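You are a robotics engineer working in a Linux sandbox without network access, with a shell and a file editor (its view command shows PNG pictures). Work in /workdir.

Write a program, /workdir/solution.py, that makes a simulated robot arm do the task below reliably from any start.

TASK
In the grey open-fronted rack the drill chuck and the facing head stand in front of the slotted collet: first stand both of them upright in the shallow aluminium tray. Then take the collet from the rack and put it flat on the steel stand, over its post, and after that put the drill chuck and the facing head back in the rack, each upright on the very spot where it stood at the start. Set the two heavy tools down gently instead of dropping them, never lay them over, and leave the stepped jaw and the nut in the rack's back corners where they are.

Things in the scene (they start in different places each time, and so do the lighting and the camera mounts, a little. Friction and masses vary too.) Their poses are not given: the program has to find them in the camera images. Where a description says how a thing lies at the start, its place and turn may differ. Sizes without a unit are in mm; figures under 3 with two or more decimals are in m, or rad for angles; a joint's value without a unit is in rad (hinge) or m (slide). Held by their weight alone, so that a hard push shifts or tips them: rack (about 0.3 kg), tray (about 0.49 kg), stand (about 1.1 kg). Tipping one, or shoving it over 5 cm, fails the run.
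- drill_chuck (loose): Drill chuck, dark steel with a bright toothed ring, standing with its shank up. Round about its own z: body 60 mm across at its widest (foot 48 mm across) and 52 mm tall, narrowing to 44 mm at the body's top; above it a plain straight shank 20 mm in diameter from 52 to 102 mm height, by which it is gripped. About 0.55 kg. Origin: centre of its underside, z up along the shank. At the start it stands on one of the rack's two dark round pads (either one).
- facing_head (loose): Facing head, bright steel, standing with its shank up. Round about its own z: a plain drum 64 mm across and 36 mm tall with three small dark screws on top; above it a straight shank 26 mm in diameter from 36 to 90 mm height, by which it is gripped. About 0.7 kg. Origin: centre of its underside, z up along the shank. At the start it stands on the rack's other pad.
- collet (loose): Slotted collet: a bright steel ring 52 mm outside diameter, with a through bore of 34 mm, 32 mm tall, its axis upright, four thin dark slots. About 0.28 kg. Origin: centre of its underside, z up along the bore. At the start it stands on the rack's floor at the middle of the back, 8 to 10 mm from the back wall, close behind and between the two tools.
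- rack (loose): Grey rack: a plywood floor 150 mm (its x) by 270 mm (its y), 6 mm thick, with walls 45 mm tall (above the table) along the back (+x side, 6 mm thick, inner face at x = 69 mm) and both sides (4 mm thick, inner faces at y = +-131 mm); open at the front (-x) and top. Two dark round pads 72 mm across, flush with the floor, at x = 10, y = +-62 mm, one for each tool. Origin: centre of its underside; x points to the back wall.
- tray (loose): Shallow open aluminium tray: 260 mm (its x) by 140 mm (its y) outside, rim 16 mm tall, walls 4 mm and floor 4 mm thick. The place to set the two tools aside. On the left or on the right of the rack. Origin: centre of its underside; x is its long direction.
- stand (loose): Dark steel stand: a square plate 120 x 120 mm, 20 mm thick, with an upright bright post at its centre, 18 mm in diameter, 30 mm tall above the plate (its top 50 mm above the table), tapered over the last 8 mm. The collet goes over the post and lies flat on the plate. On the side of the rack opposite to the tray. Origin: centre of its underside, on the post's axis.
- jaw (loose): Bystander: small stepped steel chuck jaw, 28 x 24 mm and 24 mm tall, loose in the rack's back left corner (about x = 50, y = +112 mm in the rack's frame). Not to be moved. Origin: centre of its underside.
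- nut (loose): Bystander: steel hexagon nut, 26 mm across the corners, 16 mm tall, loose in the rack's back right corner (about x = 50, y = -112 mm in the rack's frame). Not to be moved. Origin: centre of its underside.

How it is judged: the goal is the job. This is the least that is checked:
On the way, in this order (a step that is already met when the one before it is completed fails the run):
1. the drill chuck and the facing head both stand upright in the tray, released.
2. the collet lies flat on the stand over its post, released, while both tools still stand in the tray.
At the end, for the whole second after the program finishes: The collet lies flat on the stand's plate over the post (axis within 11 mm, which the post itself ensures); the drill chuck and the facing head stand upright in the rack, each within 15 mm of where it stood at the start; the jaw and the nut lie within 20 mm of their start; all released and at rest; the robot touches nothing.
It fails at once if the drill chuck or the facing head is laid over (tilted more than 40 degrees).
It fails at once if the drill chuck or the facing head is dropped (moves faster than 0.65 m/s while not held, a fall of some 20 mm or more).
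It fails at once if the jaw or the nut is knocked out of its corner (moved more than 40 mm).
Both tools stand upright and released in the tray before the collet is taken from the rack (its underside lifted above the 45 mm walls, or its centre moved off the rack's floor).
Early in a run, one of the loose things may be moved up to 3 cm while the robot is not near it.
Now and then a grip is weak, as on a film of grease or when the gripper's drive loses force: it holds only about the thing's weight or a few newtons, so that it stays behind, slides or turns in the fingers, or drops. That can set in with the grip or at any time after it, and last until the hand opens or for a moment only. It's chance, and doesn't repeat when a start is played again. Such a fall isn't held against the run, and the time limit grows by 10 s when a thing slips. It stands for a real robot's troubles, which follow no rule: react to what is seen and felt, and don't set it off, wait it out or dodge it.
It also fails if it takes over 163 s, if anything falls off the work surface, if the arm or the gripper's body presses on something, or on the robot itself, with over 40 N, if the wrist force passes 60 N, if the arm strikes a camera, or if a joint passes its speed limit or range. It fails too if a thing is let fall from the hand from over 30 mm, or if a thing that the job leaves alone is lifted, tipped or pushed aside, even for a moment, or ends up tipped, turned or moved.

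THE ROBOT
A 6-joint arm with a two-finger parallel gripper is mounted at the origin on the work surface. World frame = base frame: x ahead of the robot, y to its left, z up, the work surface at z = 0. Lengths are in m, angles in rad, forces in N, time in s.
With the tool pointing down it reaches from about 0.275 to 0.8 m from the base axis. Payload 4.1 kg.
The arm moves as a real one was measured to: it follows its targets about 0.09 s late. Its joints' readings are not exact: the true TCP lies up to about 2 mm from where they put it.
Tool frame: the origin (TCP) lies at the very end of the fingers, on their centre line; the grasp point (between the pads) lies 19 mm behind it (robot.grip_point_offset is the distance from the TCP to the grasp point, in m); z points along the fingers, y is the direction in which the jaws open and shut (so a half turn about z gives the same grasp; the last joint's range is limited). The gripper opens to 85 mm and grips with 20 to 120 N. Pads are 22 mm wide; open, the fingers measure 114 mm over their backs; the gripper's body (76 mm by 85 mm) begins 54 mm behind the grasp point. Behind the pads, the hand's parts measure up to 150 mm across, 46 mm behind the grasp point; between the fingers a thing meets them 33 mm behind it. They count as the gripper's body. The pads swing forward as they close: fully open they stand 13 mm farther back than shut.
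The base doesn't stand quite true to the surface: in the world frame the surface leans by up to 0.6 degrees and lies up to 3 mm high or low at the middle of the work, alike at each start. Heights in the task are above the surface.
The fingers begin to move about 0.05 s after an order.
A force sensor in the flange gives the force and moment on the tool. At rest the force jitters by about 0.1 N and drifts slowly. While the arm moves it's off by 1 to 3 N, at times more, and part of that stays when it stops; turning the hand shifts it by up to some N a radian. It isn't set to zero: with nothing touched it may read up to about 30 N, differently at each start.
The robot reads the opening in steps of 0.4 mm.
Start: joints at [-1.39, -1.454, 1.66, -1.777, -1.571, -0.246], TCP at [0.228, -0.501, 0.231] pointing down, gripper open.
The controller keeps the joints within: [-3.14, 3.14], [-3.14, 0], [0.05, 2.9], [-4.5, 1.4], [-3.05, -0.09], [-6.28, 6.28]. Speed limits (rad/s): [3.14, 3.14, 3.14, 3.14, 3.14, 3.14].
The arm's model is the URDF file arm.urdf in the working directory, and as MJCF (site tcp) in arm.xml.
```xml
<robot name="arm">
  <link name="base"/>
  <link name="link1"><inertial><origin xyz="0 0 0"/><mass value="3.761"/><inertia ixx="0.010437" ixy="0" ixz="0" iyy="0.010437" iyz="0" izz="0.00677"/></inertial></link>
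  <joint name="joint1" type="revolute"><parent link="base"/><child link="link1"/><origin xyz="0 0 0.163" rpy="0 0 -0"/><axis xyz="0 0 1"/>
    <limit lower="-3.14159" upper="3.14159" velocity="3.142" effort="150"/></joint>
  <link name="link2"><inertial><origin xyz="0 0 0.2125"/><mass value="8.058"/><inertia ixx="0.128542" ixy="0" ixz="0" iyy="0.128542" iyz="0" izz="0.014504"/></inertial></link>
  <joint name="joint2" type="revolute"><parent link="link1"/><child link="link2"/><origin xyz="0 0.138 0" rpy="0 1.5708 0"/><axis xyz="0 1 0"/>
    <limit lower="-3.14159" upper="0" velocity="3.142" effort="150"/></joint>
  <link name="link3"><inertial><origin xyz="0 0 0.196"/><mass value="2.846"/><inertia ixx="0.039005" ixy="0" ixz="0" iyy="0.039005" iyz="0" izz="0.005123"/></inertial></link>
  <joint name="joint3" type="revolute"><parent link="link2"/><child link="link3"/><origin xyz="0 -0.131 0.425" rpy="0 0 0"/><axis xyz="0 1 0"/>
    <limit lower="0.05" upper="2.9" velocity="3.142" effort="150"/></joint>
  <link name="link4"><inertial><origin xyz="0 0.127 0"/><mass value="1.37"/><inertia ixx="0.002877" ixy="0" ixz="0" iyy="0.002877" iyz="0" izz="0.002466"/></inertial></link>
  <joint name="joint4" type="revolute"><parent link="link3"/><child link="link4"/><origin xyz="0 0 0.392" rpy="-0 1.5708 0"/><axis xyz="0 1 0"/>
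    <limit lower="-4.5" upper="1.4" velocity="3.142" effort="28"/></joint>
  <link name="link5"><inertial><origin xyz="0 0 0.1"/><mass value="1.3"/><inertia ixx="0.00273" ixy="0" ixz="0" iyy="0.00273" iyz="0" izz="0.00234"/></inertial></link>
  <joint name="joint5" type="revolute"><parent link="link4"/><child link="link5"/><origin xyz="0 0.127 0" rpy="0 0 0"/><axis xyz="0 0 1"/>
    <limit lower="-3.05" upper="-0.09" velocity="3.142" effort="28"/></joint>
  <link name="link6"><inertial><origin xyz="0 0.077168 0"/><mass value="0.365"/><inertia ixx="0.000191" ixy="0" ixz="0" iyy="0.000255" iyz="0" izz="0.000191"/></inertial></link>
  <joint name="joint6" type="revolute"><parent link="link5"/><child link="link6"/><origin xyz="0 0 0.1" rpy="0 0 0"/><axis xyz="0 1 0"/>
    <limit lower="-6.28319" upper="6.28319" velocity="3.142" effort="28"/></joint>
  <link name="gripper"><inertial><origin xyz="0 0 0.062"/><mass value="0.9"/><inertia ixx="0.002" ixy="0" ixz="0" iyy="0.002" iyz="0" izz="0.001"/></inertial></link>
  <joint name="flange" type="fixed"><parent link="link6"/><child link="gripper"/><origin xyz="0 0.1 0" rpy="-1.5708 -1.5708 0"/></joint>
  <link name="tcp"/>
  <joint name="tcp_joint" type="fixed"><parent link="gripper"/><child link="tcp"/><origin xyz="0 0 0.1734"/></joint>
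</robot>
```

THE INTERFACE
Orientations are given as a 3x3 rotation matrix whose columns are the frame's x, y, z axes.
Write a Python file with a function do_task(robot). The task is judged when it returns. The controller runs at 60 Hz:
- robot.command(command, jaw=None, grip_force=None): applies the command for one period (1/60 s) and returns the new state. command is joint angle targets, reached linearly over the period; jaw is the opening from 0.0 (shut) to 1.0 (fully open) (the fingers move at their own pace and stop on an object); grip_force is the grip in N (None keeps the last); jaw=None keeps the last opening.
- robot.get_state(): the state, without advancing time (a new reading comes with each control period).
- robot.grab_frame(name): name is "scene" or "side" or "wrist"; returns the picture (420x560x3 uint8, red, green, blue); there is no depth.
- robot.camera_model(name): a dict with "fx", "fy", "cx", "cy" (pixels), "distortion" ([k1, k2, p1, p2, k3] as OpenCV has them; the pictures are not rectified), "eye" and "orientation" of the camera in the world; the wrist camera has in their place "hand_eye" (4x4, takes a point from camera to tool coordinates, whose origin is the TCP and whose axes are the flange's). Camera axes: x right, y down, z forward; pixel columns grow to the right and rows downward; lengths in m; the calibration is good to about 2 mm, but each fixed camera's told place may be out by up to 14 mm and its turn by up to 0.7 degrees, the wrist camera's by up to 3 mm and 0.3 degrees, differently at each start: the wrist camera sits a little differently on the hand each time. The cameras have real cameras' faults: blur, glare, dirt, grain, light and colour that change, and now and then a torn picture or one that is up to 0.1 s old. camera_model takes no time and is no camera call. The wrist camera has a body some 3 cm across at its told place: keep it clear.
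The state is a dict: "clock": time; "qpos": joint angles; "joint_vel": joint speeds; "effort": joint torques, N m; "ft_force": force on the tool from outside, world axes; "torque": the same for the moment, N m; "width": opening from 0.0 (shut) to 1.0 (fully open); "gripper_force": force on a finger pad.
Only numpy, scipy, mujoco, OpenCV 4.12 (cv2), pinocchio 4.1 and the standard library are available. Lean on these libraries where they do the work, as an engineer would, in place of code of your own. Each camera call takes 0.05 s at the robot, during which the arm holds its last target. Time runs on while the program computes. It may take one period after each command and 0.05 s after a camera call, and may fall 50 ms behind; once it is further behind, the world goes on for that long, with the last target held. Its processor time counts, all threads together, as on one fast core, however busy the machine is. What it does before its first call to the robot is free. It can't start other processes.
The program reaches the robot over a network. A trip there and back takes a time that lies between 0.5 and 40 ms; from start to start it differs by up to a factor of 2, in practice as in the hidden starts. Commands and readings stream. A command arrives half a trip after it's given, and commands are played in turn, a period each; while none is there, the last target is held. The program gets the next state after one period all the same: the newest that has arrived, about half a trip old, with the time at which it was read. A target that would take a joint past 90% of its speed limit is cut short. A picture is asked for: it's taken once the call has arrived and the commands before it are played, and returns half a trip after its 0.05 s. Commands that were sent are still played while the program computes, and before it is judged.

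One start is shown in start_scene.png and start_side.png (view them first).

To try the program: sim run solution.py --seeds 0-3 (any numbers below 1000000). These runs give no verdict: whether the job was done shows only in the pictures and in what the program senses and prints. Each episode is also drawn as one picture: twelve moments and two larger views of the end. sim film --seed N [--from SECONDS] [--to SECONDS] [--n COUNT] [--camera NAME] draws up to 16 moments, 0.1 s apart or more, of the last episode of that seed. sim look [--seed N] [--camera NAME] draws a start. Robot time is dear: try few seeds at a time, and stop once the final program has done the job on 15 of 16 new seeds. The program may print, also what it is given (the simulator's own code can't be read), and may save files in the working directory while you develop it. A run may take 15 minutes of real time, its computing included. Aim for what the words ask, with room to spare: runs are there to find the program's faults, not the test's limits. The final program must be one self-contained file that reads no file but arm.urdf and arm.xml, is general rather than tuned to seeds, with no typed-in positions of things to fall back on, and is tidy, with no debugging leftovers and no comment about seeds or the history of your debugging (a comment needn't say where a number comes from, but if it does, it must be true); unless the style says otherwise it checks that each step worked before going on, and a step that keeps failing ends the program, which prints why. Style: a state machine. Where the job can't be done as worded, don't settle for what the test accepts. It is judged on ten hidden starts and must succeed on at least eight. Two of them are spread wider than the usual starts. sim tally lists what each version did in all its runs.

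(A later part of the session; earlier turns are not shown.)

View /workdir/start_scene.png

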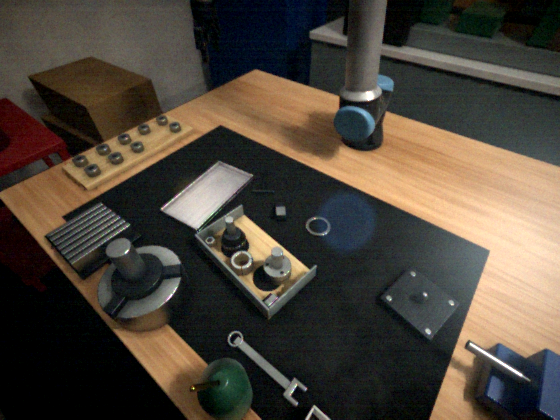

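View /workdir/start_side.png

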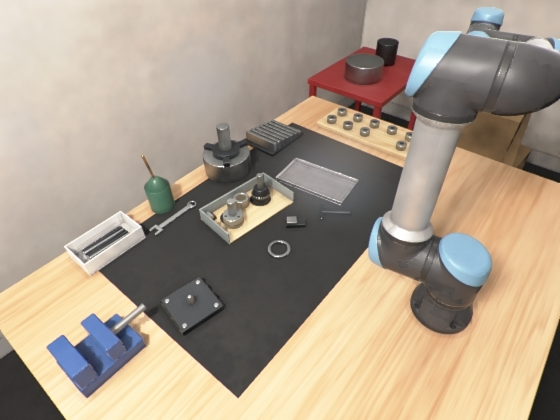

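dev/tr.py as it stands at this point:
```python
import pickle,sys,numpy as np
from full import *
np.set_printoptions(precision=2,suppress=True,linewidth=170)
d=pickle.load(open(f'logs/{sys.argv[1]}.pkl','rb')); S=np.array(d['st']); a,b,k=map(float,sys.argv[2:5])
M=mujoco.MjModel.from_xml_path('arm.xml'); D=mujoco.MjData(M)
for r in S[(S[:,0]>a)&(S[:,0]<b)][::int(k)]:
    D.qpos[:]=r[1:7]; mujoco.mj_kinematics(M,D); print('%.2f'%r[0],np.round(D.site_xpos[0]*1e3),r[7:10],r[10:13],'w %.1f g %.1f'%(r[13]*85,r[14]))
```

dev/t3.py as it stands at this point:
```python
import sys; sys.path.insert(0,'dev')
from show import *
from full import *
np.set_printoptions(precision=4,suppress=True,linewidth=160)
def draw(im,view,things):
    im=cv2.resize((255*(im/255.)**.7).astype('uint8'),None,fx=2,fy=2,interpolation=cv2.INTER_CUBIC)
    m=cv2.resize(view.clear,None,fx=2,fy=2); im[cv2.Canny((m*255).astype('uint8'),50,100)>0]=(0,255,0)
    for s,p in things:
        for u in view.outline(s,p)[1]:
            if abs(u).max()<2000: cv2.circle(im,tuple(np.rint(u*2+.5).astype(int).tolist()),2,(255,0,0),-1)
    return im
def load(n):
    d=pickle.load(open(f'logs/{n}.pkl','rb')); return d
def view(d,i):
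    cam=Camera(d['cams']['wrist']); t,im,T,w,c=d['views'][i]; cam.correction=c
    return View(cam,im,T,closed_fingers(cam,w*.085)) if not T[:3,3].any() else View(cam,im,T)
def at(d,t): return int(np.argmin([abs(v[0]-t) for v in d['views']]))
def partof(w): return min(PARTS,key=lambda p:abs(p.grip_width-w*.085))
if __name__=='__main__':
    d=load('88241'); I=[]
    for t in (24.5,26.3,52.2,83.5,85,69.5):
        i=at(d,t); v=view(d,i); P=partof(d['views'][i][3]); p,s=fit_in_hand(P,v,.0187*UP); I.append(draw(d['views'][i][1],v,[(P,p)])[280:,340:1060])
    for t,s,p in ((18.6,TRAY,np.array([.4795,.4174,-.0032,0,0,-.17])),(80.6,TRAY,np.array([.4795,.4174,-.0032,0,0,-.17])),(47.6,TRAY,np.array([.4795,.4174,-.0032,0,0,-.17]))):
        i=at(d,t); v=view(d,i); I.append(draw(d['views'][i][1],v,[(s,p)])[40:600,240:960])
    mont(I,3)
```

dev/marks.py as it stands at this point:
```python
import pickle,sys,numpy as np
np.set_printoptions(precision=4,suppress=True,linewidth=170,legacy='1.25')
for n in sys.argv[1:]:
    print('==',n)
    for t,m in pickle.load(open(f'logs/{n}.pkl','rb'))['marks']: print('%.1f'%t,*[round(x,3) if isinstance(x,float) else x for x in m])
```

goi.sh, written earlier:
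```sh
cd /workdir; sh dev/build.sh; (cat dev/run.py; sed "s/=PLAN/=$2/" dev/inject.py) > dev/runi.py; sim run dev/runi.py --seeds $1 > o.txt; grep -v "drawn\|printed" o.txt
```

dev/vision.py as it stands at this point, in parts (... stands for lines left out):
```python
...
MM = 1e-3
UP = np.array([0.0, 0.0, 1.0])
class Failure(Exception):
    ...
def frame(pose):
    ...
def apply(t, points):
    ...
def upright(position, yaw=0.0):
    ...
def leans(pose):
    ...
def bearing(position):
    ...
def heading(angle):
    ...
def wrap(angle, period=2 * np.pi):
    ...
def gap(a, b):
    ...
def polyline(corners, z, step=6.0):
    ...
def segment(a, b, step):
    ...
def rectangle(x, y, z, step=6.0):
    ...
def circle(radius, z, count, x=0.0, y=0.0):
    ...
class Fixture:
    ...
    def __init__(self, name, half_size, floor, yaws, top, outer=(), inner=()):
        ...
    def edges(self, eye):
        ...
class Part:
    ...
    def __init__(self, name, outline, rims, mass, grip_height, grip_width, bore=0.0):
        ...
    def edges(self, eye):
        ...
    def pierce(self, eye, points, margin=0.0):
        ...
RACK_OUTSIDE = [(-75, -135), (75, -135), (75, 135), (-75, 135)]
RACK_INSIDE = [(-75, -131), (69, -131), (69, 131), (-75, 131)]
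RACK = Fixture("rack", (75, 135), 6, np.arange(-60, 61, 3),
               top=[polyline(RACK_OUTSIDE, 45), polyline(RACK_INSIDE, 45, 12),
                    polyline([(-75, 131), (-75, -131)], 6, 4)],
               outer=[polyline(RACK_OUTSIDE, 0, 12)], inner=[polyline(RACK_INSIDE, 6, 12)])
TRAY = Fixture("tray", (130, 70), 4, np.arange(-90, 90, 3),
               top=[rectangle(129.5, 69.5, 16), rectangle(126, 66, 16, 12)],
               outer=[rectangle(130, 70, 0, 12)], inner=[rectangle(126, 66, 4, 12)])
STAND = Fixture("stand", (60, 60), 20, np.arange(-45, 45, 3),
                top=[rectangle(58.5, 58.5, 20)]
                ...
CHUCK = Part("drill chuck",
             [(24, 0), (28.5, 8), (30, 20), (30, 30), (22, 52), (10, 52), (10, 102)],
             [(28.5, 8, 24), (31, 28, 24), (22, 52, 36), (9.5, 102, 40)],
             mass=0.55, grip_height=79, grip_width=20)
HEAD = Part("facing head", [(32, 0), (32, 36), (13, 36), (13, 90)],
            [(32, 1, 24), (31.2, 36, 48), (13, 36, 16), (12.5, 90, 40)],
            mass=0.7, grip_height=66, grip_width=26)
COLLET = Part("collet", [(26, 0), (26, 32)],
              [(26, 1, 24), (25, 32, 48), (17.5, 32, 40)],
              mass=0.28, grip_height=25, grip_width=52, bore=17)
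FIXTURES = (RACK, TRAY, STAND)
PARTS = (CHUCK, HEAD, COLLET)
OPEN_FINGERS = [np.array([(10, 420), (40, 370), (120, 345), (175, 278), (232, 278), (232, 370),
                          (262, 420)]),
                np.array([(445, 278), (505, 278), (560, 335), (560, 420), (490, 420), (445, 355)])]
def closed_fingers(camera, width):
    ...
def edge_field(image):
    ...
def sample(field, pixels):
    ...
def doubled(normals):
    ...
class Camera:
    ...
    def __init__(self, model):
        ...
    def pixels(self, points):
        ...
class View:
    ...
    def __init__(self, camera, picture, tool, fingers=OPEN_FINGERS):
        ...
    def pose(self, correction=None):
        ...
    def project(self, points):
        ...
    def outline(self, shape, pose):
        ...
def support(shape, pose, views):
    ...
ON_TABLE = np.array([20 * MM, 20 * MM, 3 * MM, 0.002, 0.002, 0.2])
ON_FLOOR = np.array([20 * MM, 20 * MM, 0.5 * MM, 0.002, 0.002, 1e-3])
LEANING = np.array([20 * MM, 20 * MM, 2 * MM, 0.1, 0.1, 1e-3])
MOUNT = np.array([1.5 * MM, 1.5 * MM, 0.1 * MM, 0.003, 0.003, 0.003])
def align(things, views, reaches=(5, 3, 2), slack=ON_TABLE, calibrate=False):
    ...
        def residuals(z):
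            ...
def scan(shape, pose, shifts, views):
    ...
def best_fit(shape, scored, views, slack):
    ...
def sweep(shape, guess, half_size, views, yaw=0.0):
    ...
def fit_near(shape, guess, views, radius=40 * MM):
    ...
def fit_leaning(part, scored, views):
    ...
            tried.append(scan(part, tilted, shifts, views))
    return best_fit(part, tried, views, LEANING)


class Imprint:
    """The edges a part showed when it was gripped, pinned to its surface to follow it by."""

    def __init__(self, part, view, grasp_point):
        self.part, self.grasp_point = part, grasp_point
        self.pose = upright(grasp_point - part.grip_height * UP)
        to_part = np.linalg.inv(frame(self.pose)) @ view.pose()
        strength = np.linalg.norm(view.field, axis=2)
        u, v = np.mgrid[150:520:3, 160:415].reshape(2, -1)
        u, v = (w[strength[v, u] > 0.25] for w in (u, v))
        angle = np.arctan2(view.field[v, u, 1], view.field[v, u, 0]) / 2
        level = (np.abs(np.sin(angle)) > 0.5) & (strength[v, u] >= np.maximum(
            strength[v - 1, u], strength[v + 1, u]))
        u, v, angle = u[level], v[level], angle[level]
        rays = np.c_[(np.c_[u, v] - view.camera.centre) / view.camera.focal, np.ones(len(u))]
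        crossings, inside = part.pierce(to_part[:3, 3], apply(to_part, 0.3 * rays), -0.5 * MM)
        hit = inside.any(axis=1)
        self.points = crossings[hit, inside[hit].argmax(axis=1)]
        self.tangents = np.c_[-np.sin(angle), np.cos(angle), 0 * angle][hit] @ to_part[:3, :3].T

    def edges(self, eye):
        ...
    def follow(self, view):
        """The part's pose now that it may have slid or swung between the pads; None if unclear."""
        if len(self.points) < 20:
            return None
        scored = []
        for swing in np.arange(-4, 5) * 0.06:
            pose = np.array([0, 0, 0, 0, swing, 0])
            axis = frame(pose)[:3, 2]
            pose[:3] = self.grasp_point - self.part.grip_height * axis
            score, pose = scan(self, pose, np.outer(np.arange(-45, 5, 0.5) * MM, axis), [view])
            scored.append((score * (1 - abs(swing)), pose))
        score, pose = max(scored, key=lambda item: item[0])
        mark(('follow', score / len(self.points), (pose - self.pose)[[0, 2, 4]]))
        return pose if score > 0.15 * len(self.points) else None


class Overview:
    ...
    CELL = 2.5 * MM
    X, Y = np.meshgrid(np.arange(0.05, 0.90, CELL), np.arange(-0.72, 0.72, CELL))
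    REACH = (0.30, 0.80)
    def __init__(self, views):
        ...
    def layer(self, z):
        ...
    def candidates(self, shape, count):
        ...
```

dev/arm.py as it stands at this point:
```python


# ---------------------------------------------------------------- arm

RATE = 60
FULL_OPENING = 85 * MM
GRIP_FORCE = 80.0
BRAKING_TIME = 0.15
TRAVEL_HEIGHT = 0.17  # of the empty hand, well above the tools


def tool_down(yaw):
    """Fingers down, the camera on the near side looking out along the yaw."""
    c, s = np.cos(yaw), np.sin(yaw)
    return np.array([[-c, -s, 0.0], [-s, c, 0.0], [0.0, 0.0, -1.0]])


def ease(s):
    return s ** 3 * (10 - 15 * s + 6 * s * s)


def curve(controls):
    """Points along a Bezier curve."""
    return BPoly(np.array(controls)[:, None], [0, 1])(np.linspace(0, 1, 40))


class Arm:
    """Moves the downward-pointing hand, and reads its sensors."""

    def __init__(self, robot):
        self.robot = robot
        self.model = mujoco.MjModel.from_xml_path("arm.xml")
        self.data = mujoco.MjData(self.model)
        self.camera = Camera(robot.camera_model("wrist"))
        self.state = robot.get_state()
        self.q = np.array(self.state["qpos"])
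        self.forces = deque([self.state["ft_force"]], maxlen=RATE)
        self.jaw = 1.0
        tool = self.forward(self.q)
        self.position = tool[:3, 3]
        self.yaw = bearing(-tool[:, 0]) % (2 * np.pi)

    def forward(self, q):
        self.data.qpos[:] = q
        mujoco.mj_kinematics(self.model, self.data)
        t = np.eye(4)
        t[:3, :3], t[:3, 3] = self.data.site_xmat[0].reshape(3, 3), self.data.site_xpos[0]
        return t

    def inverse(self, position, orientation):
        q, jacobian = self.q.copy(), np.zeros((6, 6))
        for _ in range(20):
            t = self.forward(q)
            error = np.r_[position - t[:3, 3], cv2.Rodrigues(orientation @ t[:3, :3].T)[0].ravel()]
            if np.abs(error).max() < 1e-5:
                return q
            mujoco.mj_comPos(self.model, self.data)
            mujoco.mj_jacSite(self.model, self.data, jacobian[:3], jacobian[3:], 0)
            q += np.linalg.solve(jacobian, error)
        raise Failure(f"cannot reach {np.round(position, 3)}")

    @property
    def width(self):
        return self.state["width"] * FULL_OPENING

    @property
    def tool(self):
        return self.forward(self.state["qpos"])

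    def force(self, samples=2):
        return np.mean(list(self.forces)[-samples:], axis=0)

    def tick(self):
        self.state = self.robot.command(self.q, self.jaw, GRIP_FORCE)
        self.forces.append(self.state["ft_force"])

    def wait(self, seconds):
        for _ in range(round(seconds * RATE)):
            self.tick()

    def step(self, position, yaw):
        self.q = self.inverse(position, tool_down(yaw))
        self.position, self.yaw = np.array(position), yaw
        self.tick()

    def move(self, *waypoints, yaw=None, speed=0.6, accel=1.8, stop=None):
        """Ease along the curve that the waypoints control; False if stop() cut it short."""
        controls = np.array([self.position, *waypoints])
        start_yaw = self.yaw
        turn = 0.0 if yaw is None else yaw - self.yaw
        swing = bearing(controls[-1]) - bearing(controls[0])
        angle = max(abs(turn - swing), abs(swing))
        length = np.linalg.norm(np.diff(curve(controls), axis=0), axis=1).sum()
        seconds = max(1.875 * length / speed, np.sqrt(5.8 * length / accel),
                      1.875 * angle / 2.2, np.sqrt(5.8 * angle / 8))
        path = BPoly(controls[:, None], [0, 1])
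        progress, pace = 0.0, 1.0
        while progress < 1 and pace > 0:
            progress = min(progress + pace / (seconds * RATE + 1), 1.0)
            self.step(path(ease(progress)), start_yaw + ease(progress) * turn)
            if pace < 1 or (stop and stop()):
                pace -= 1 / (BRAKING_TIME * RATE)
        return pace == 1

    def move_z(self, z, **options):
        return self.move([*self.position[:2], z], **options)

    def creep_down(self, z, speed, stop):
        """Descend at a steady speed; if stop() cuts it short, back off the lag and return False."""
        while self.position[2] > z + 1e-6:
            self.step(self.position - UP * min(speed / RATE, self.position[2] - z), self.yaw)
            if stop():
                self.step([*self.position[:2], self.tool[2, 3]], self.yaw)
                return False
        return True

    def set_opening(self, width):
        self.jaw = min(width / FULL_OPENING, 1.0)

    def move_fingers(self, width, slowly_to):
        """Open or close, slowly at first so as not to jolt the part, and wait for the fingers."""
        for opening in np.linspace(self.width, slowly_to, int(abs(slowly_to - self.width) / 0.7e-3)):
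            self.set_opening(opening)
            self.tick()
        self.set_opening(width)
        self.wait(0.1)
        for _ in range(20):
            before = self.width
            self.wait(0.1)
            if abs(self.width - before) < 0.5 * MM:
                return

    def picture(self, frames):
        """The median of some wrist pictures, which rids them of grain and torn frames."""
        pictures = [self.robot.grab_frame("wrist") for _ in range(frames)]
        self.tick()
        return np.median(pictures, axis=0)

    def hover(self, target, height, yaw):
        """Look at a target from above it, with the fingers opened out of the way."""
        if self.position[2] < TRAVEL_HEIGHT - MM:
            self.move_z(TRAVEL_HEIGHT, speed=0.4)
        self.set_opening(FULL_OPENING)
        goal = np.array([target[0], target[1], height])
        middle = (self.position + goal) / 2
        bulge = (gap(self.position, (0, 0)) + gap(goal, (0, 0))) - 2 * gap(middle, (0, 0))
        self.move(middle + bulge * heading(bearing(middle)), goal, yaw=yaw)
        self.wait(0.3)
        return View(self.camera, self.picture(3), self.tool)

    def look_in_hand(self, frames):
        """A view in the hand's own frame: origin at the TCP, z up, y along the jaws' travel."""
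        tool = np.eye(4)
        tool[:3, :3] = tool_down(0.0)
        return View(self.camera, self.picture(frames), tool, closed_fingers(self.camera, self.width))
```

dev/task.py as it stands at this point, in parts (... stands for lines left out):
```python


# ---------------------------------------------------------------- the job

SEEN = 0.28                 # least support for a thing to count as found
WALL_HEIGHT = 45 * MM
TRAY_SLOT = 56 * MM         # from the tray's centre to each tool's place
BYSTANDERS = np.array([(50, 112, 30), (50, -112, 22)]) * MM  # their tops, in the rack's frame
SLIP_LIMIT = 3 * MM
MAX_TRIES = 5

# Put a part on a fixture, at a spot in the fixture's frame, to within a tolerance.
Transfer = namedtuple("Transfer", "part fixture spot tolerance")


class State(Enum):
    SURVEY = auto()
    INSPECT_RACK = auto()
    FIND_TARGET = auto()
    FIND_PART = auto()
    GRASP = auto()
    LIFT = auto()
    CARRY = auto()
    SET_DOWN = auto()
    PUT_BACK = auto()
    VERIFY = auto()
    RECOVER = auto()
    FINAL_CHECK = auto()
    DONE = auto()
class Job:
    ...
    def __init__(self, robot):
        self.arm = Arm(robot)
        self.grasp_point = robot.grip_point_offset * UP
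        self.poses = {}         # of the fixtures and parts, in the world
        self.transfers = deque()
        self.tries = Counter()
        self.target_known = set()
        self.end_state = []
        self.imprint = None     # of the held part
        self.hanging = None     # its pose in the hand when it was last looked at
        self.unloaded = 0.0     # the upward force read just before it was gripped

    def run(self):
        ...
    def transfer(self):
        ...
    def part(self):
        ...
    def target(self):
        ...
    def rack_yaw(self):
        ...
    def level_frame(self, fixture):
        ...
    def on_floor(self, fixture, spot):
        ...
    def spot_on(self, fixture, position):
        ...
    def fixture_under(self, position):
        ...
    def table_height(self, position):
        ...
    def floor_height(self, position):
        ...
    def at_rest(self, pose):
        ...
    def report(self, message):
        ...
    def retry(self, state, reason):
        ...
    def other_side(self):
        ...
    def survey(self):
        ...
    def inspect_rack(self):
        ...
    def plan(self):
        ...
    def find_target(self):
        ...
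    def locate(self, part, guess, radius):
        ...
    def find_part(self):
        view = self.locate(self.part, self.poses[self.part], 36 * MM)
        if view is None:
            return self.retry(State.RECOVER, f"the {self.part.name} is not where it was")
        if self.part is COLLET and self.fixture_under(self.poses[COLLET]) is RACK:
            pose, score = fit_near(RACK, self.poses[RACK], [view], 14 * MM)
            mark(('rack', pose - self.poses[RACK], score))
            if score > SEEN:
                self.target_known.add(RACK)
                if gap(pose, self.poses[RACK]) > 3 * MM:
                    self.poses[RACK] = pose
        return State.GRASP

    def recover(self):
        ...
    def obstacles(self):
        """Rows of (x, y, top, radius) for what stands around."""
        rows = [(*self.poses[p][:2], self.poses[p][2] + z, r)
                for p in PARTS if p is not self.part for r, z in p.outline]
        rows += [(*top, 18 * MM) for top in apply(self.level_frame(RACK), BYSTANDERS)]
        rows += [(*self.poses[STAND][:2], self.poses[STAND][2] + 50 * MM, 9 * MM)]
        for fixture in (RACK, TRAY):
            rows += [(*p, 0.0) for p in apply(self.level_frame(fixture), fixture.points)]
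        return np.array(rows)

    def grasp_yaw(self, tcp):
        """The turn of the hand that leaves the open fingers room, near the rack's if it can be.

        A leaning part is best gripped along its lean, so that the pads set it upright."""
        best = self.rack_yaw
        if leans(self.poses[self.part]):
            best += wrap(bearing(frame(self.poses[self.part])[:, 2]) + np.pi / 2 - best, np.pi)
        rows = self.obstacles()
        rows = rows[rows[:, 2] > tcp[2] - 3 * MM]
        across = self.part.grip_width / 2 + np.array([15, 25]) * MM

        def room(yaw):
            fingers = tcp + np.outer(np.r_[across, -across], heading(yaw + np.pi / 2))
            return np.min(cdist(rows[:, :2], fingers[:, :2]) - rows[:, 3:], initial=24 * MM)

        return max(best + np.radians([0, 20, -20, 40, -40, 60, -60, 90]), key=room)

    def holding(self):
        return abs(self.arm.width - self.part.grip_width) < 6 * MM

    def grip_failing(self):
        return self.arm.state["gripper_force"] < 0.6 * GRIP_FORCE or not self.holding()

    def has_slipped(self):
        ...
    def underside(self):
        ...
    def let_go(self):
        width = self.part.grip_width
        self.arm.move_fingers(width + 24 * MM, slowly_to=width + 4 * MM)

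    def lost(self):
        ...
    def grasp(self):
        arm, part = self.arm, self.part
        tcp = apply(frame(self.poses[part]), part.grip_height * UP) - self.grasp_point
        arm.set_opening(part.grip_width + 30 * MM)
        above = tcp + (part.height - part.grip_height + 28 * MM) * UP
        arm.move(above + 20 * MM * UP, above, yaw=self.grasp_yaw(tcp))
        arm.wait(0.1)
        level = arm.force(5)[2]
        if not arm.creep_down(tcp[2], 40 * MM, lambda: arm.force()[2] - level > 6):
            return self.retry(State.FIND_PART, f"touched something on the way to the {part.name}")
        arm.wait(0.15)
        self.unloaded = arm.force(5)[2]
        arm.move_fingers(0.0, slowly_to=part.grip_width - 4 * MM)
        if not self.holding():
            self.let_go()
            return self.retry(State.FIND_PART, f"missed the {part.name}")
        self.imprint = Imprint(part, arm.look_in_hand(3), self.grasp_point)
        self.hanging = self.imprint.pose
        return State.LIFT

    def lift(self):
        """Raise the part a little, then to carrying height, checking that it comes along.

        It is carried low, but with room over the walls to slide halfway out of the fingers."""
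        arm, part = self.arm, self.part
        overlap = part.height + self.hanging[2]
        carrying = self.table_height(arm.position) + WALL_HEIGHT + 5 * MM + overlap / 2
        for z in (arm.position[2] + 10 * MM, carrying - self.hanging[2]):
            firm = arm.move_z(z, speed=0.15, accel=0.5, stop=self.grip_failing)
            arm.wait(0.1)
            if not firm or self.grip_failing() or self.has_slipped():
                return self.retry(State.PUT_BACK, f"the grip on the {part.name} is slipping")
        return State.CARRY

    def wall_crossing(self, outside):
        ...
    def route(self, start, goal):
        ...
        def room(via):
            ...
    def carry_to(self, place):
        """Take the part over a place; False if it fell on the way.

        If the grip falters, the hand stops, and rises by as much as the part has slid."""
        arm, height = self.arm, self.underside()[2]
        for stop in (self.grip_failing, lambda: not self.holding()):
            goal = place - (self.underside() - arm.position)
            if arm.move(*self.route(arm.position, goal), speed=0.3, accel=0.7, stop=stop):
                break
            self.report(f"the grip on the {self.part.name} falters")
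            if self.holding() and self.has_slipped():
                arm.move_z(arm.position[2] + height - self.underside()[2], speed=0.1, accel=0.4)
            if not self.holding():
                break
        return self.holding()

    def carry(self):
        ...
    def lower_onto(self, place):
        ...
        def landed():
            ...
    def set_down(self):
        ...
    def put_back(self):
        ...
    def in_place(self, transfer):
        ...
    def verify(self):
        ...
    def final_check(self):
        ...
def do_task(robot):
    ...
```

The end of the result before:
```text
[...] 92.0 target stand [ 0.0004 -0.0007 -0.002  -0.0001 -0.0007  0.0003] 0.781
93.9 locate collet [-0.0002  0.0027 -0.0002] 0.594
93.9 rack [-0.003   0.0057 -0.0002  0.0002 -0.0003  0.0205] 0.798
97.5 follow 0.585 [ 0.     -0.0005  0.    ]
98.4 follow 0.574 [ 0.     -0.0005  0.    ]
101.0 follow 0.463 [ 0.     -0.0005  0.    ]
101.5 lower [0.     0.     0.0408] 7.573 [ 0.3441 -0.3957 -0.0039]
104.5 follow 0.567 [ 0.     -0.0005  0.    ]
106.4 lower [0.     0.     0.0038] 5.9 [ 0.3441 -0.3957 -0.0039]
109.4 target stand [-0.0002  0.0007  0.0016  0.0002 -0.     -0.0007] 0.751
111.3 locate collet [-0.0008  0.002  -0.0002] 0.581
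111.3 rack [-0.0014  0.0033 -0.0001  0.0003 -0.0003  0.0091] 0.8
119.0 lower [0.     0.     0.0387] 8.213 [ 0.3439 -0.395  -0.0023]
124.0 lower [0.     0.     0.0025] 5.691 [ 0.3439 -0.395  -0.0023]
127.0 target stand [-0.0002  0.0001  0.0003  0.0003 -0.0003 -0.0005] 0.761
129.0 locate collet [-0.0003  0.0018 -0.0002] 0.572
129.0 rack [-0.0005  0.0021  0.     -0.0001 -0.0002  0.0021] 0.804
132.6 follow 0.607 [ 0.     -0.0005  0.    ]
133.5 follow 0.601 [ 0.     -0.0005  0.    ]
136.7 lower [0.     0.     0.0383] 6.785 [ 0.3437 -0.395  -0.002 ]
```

```bash
cd /workdir; python3 dev/tr.py 14233 83.3 84.5 3; python3 - <<'E'
import sys; sys.path.insert(0,'dev')
from t3 import *
d=load('14233'); 
mont([d['views'][at(d,t)][1] for t in (61.6,72.2,76.7,79.8,81.2,83.8,84.3,89,93.9)],3)
E
```

View /workdir/dev/m.png

```text
83.32 [ 368. -354.   71.] [ -7.19  -2.69 -11.6 ] [-0.72  0.32 -0.12] w 52.5 g 84.9
83.37 [ 362. -364.   71.] [ -8.51  -2.87 -11.58] [-0.73  0.33 -0.12] w 52.5 g 84.9
83.42 [ 357. -373.   71.] [ -8.97  -3.6  -12.17] [-0.74  0.33 -0.13] w 52.5 g 84.9
83.47 [ 352. -380.   71.] [ -7.62  -3.58 -11.85] [-0.72  0.33 -0.11] w 52.5 g 84.9
83.52 [ 349. -386.   71.] [ -7.67  -2.78 -10.57] [-0.72  0.31 -0.12] w 52.5 g 85.0
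83.57 [ 346. -390.   71.] [ -7.29  -3.28 -11.23] [-0.69  0.32 -0.12] w 52.5 g 84.9
83.62 [ 345. -392.   71.] [ -7.13  -3.21 -10.86] [-0.66  0.29 -0.11] w 52.5 g 85.0
83.67 [ 344. -394.   71.] [ -5.98  -3.01 -10.89] [-0.62  0.25 -0.13] w 52.5 g 84.9
83.78 [ 343. -395.   71.] [ -6.61  -2.51 -11.32] [-0.51  0.21 -0.12] w 52.5 g 85.0
83.83 [ 343. -395.   71.] [ -6.34  -2.32 -10.87] [-0.44  0.21 -0.12] w 52.5 g 85.2
83.88 [ 343. -395.   70.] [ -6.52  -2.65 -10.35] [-0.49  0.16 -0.13] w 52.5 g 85.1
83.93 [ 343. -395.   69.] [ -6.51  -1.68 -11.52] [-0.49  0.19 -0.12] w 52.5 g 84.9
83.98 [ 343. -395.   67.] [ -6.98  -2.29 -11.18] [-0.48  0.18 -0.13] w 52.5 g 84.9
84.03 [ 343. -395.   65.] [ -7.27  -2.8  -11.59] [-0.47  0.18 -0.14] w 52.5 g 84.9
84.08 [ 344. -395.   64.] [-8.72 -0.95  3.53] [-0.21  0.66 -0.18] w 52.5 g 85.8
84.13 [ 344. -396.   63.] [-10.23  -1.81  10.36] [ 0.03  1.07 -0.1 ] w 52.5 g 90.6
84.18 [ 344. -395.   63.] [-8.26  0.07  0.91] [ 0.24  0.75 -0.1 ] w 52.5 g 86.6
84.23 [ 344. -395.   64.] [-7.54 -1.3  -3.53] [-0.22  0.64 -0.16] w 52.5 g 85.6
84.34 [ 344. -395.   64.] [-7.18 -2.41 -3.61] [-0.4   0.45 -0.12] w 52.5 g 85.6
84.39 [ 344. -395.   64.] [-7.05 -2.36 -3.9 ] [-0.42  0.45 -0.11] w 52.5 g 85.6
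84.44 [ 344. -395.   64.] [-6.91 -2.51 -7.14] [-0.46  0.32 -0.13] w 52.5 g 85.2
84.49 [ 343. -395.   64.] [ -6.68  -2.11 -12.26] [-0.5   0.16 -0.16] w 52.5 g 85.0
```

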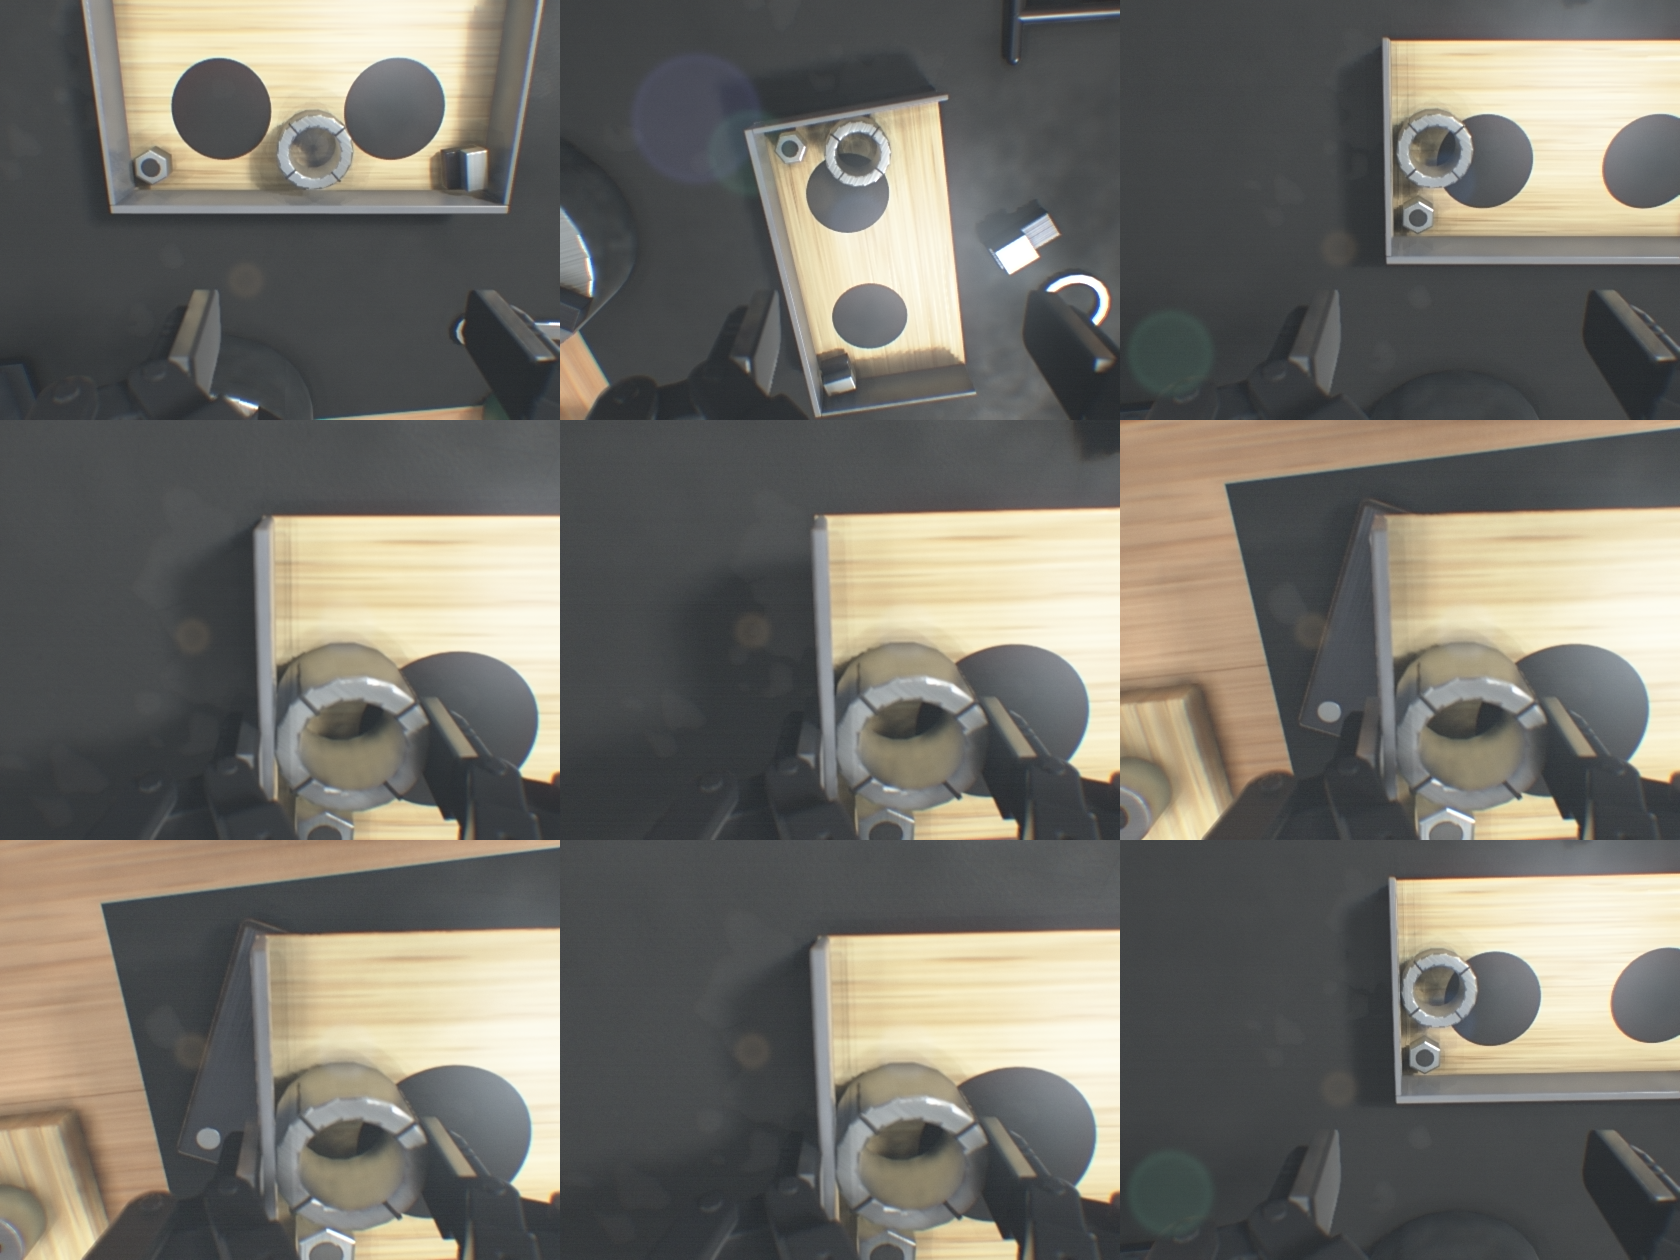

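```bash
cd /workdir; python3 - <<'E'
s=open('dev/vision.py').read()
s=s.replace('''    def __init__(self, part, view, grasp_point):
        self.part, self.grasp_point = part, grasp_point
        self.pose = upright(grasp_point - part.grip_height * UP)''','''    def __init__(self, part, view, grasp_point, grip_height):
        self.grasp_point, self.grip_height = grasp_point, grip_height
        self.pose = upright(grasp_point - grip_height * UP)''').replace("self.part.grip_height * axis","self.grip_height * axis")
s=s.replace("score > 0.15 * len","score > 0.2 * len")
open('dev/vision.py','w').write(s)
s=open('dev/arm.py').read()
s=s.replace("GRIP_FORCE = 80.0\n","FINGER_WIDTH, FINGER_THICKNESS = 26 * MM, 14.5 * MM\nGRIP_FORCE = 80.0\n")
open('dev/arm.py','w').write(s)
s=open('dev/task.py').read()
s=s.replace("BYSTANDERS = np.array([(50, 112, 30), (50, -112, 22)]) * MM  # their tops, in the rack's frame","BYSTANDERS = np.array([(50, 112, 30, 20), (50, -112, 22, 15)]) * MM  # x, y, top, radius, in the rack")
s=s.replace("        rows += [(*top, 18 * MM) for top in apply(self.level_frame(RACK), BYSTANDERS)]\n","        rows += [(*apply(self.level_frame(RACK), row[:3]), row[3]) for row in BYSTANDERS]\n")
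s=s.replace('''tolerance")
''','''tolerance")
# The hand's turn, its opening before it closes, and the grasp point's height on the part.
Grip = namedtuple("Grip", "yaw opening height")
''')
s=s.replace("        self.imprint = None ","        self.grip = None\n        self.imprint = None ")
a=s.index("    def grasp_yaw"); b=s.index("    def holding")
s=s[:a]+'''    def tcp_for(self, grip):
        return apply(frame(self.poses[self.part]), grip.height * UP) - self.grasp_point

    def choose_grip(self):
        """A grip whose fingers touch nothing else as they close: wide, low and square if it can be.

        A leaning part is best gripped along its lean, so that the pads set it upright."""
        part, rows, best_yaw = self.part, self.obstacles(), self.rack_yaw
        if leans(self.poses[part]):
            best_yaw += wrap(bearing(frame(self.poses[part])[:, 2]) + np.pi / 2 - best_yaw, np.pi)

        def room(grip):
            tcp = self.tcp_for(grip)
            high = rows[rows[:, 2] > tcp[2]]
            local = np.abs(apply(np.linalg.inv(frame(upright(tcp, grip.yaw))), high[:, :3]))
            outside = local[:, :2] - (FINGER_WIDTH / 2, grip.opening / 2 + FINGER_THICKNESS)
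            spare = np.linalg.norm(np.maximum(outside, 0), axis=1) - high[:, 3]
            return np.min(spare, initial=6 * MM)

        grip = max((Grip(best_yaw + np.radians(turn), part.grip_width + extra * MM,
                         part.grip_height + higher * MM)
                    for higher, extra, turn in product((0, 10), (28, 18, 10),
                                                       sorted(range(-90, 90, 10), key=abs))),
                   key=room)
        mark(('grip', grip.yaw - self.rack_yaw, grip.opening, grip.height, room(grip)))
        if room(grip) < 1 * MM:
            raise Failure(f"there is no room for the fingers around the {part.name}")
        return grip

'''+s[b:]
s=s.replace('''        width = self.part.grip_width
        self.arm.move_fingers(width + 24 * MM, slowly_to=width + 4 * MM)''','''        self.arm.move_fingers(self.grip.opening, slowly_to=self.part.grip_width + 4 * MM)''')
s=s.replace('''        tcp = apply(frame(self.poses[part]), part.grip_height * UP) - self.grasp_point
        arm.set_opening(part.grip_width + 30 * MM)
        above = tcp + (part.height - part.grip_height + 28 * MM) * UP
        arm.move(above + 20 * MM * UP, above, yaw=self.grasp_yaw(tcp))''','''        grip = self.grip = self.choose_grip()
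        tcp = self.tcp_for(grip)
        arm.set_opening(grip.opening)
        above = tcp + (part.height - grip.height + 28 * MM) * UP
        arm.move(above + 20 * MM * UP, above, yaw=grip.yaw)''')
s=s.replace('''        if not self.holding():
            self.let_go()
            return self.retry(State.FIND_PART, f"missed the {part.name}")''','''        if not self.holding() or arm.width > part.grip_width:
            self.let_go()
            return self.retry(State.RECOVER, f"the fingers did not close on the {part.name} alone")''')
s=s.replace("arm.look_in_hand(3), self.grasp_point)","arm.look_in_hand(3), self.grasp_point, grip.height)")
s=s.replace('''is slipping")
''','''is slipping")
            if self.unloaded - arm.force(5)[2] > 1.5 * part.weight + 3:
                return self.retry(State.PUT_BACK, f"the {part.name} is caught on something")
''')
s=s.replace("[view], 14 * MM)","[view], 24 * MM)")
s=s.replace('''            self.report(f"the grip on the {self.part.name} falters")
            if self.holding() and self.has_slipped():
''','''            if self.holding() and self.has_slipped():
                self.report(f"the {self.part.name} slid in the fingers")
''')
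open('dev/task.py','w').write(s)
E
sh dev/goi.sh 9 "[('carry',1,1.05,30),('carry',4,1.0,20),('set_down',5,0.6,30)]"; python3 dev/marks.py $(grep LOG o.txt | awk '{print $2}') | grep -v "force\|follow.*\[ *-*0\. *-*0\. *-*0\.\]"
```

```text
seed 9: ran (129.44 s, 8.64 s of it while the program computed)
  peaks (forces smoothed over 0.04 s; joint_speed as a share of its limit): {'wrist_N': 13.98, 'joint_speed': 0.69}
    [ 27.0 s] the drill chuck slid in the fingers
       injected at 27.2417
    [ 28.5 s] the drill chuck slipped out of the fingers
    [ 45.9 s] the drill chuck is in its place on the tray, 0.5 mm off
    [ 59.8 s] the facing head is in its place on the tray, 0.4 mm off
    [ 71.3 s] the collet slid in the fingers
       injected at 71.4
    [ 72.8 s] the collet slipped out of the fingers
    [ 92.4 s] the collet is in its place on the stand, 0.6 mm off
    [107.8 s] the facing head is in its place on the rack, 0.5 mm off
       injected at 117.8083
    [118.4 s] the drill chuck met something above its place
    [119.4 s] the drill chuck slipped out of the fingers
    [124.9 s] the drill chuck is in its place on the rack, 3.8 mm off
    [128.0 s] done
    LOG 14233
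1 run
== 14233
7.6 survey ((array([ 0.5736,  0.0305,  0.0031,  0.0009, -0.0004, -0.1095]), 0.748413036526532), (array([ 0.4968,  0.3862,  0.0043,  0.0027, -0.0002,  0.171 ]), 0.5934091001430005), (array([ 0.3448, -0.3942, -0.0026,  0.0008, -0.0002, -0.4326]), 0.7756705258002375))
15.9 inspect 0.561 [0.5276418627649931, 0.5466613223651411, 0.5290087961179547]
15.9 plan [('drill chuck', (-0.056, 0.0)), ('facing head', (0.056, 0.0)), ('collet', (0.0, 0.0)), ('facing head', array([ 0.0001, -0.0596])), ('drill chuck', array([0.0116, 0.0643]))] [0.0342 0.004 ] [-0.0018 -0.0008  0.     -0.0024 -0.0006  0.0004]
19.0 target tray [ 0.0027 -0.0004  0.0002 -0.0001  0.0004  0.0002] 0.742
20.7 locate drill chuck [0.0004 0.0005 0.0002] 0.522
20.7 grip 0.0 0.048 0.079 0.006
26.8 follow 0.149 [-0.0073 -0.0423  0.06  ]
27.0 follow 0.028 [-0.0195 -0.0282  0.18  ]
31.3 recover [ 0.5354  0.2041  0.0036  0.0057 -0.0107  0.    ] [0.5043 0.2576 0.0038 0.     0.     0.    ] 0.575
33.6 target tray [ 0.0001 -0.     -0.0006  0.0004 -0.0003  0.0005] 0.705
35.1 locate drill chuck [-0.0009 -0.0007  0.    ] 0.618
35.1 grip 0.0 0.048 0.079 0.006
43.9 lower [ 0.      0.     -0.0004] 5.902 [0.4996 0.3857 0.0053]
45.9 locate drill chuck [ 0.0001 -0.0005  0.0001] 0.459
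47.7 locate facing head [ 0.0004  0.     -0.0001] 0.545
47.7 grip 0.0 0.054 0.066 0.006
57.8 lower [0.     0.     0.0018] 7.154 [0.4996 0.3857 0.0053]
59.8 locate facing head [ 0.0002 -0.0003 -0.0002] 0.453
63.0 target stand [-0.001  -0.0007  0.0008  0.0003 -0.      0.0041] 0.747
65.3 locate collet [ 0.0007  0.0002 -0.0001] 0.534
65.3 rack [ 0.0003 -0.     -0.0005 -0.0005 -0.001   0.0003] 0.817
65.3 grip 0.0 0.08 0.025 0.006
71.1 follow 0.156 [ 0.0124 -0.0434 -0.18  ]
71.3 follow 0.107 [ 0.     -0.0115  0.    ]
75.8 recover [ 0.5603 -0.0726  0.0078  0.0021 -0.02   -0.    ] [ 0.5532 -0.0547  0.0085  0.      0.      0.    ] 0.614
78.4 target stand [-0.0001 -0.0001  0.0001  0.0004 -0.0003 -0.001 ] 0.759
80.3 locate collet [-0.0004 -0.0003 -0.0003] 0.607
80.3 rack [-0.0002  0.0001 -0.0004  0.0001 -0.0003 -0.0005] 0.799
80.3 grip -1.396 0.08 0.035 0.006
89.4 lower [0.     0.     0.0018] 3.655 [ 0.3437 -0.395   0.    ]
92.4 locate collet [-0.0005  0.0004 -0.0004] 0.671
95.7 locate facing head [-0.0001  0.0001 -0.0003] 0.461
95.7 grip 0.0 0.054 0.066 0.006
105.8 lower [0.     0.     0.0006] 9.847 [0.5749 0.0282 0.0025]
107.8 locate facing head [-0.0005  0.0002  0.    ] 0.55
109.7 locate drill chuck [-0.0001  0.      0.0001] 0.483
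109.7 grip 0.0 0.048 0.079 0.006
117.5 follow 0.155 [-0.0147 -0.0426  0.12  ]
117.7 follow 0.156 [-0.0218 -0.0405  0.18  ]
117.7 lower [0.    0.    0.045] 5.984 [0.5749 0.0282 0.0025]
123.0 recover [ 0.5897  0.091   0.0097  0.0026 -0.006  -0.    ] [0.5935 0.0909 0.0085 0.     0.     0.    ] 0.528
124.9 locate drill chuck [ 0.     -0.0003  0.0002] 0.543
126.1 locate facing head [ 0.     -0.0002  0.0001] 0.552
128.0 locate collet [-0.0001 -0.0001 -0.0004] 0.673
```

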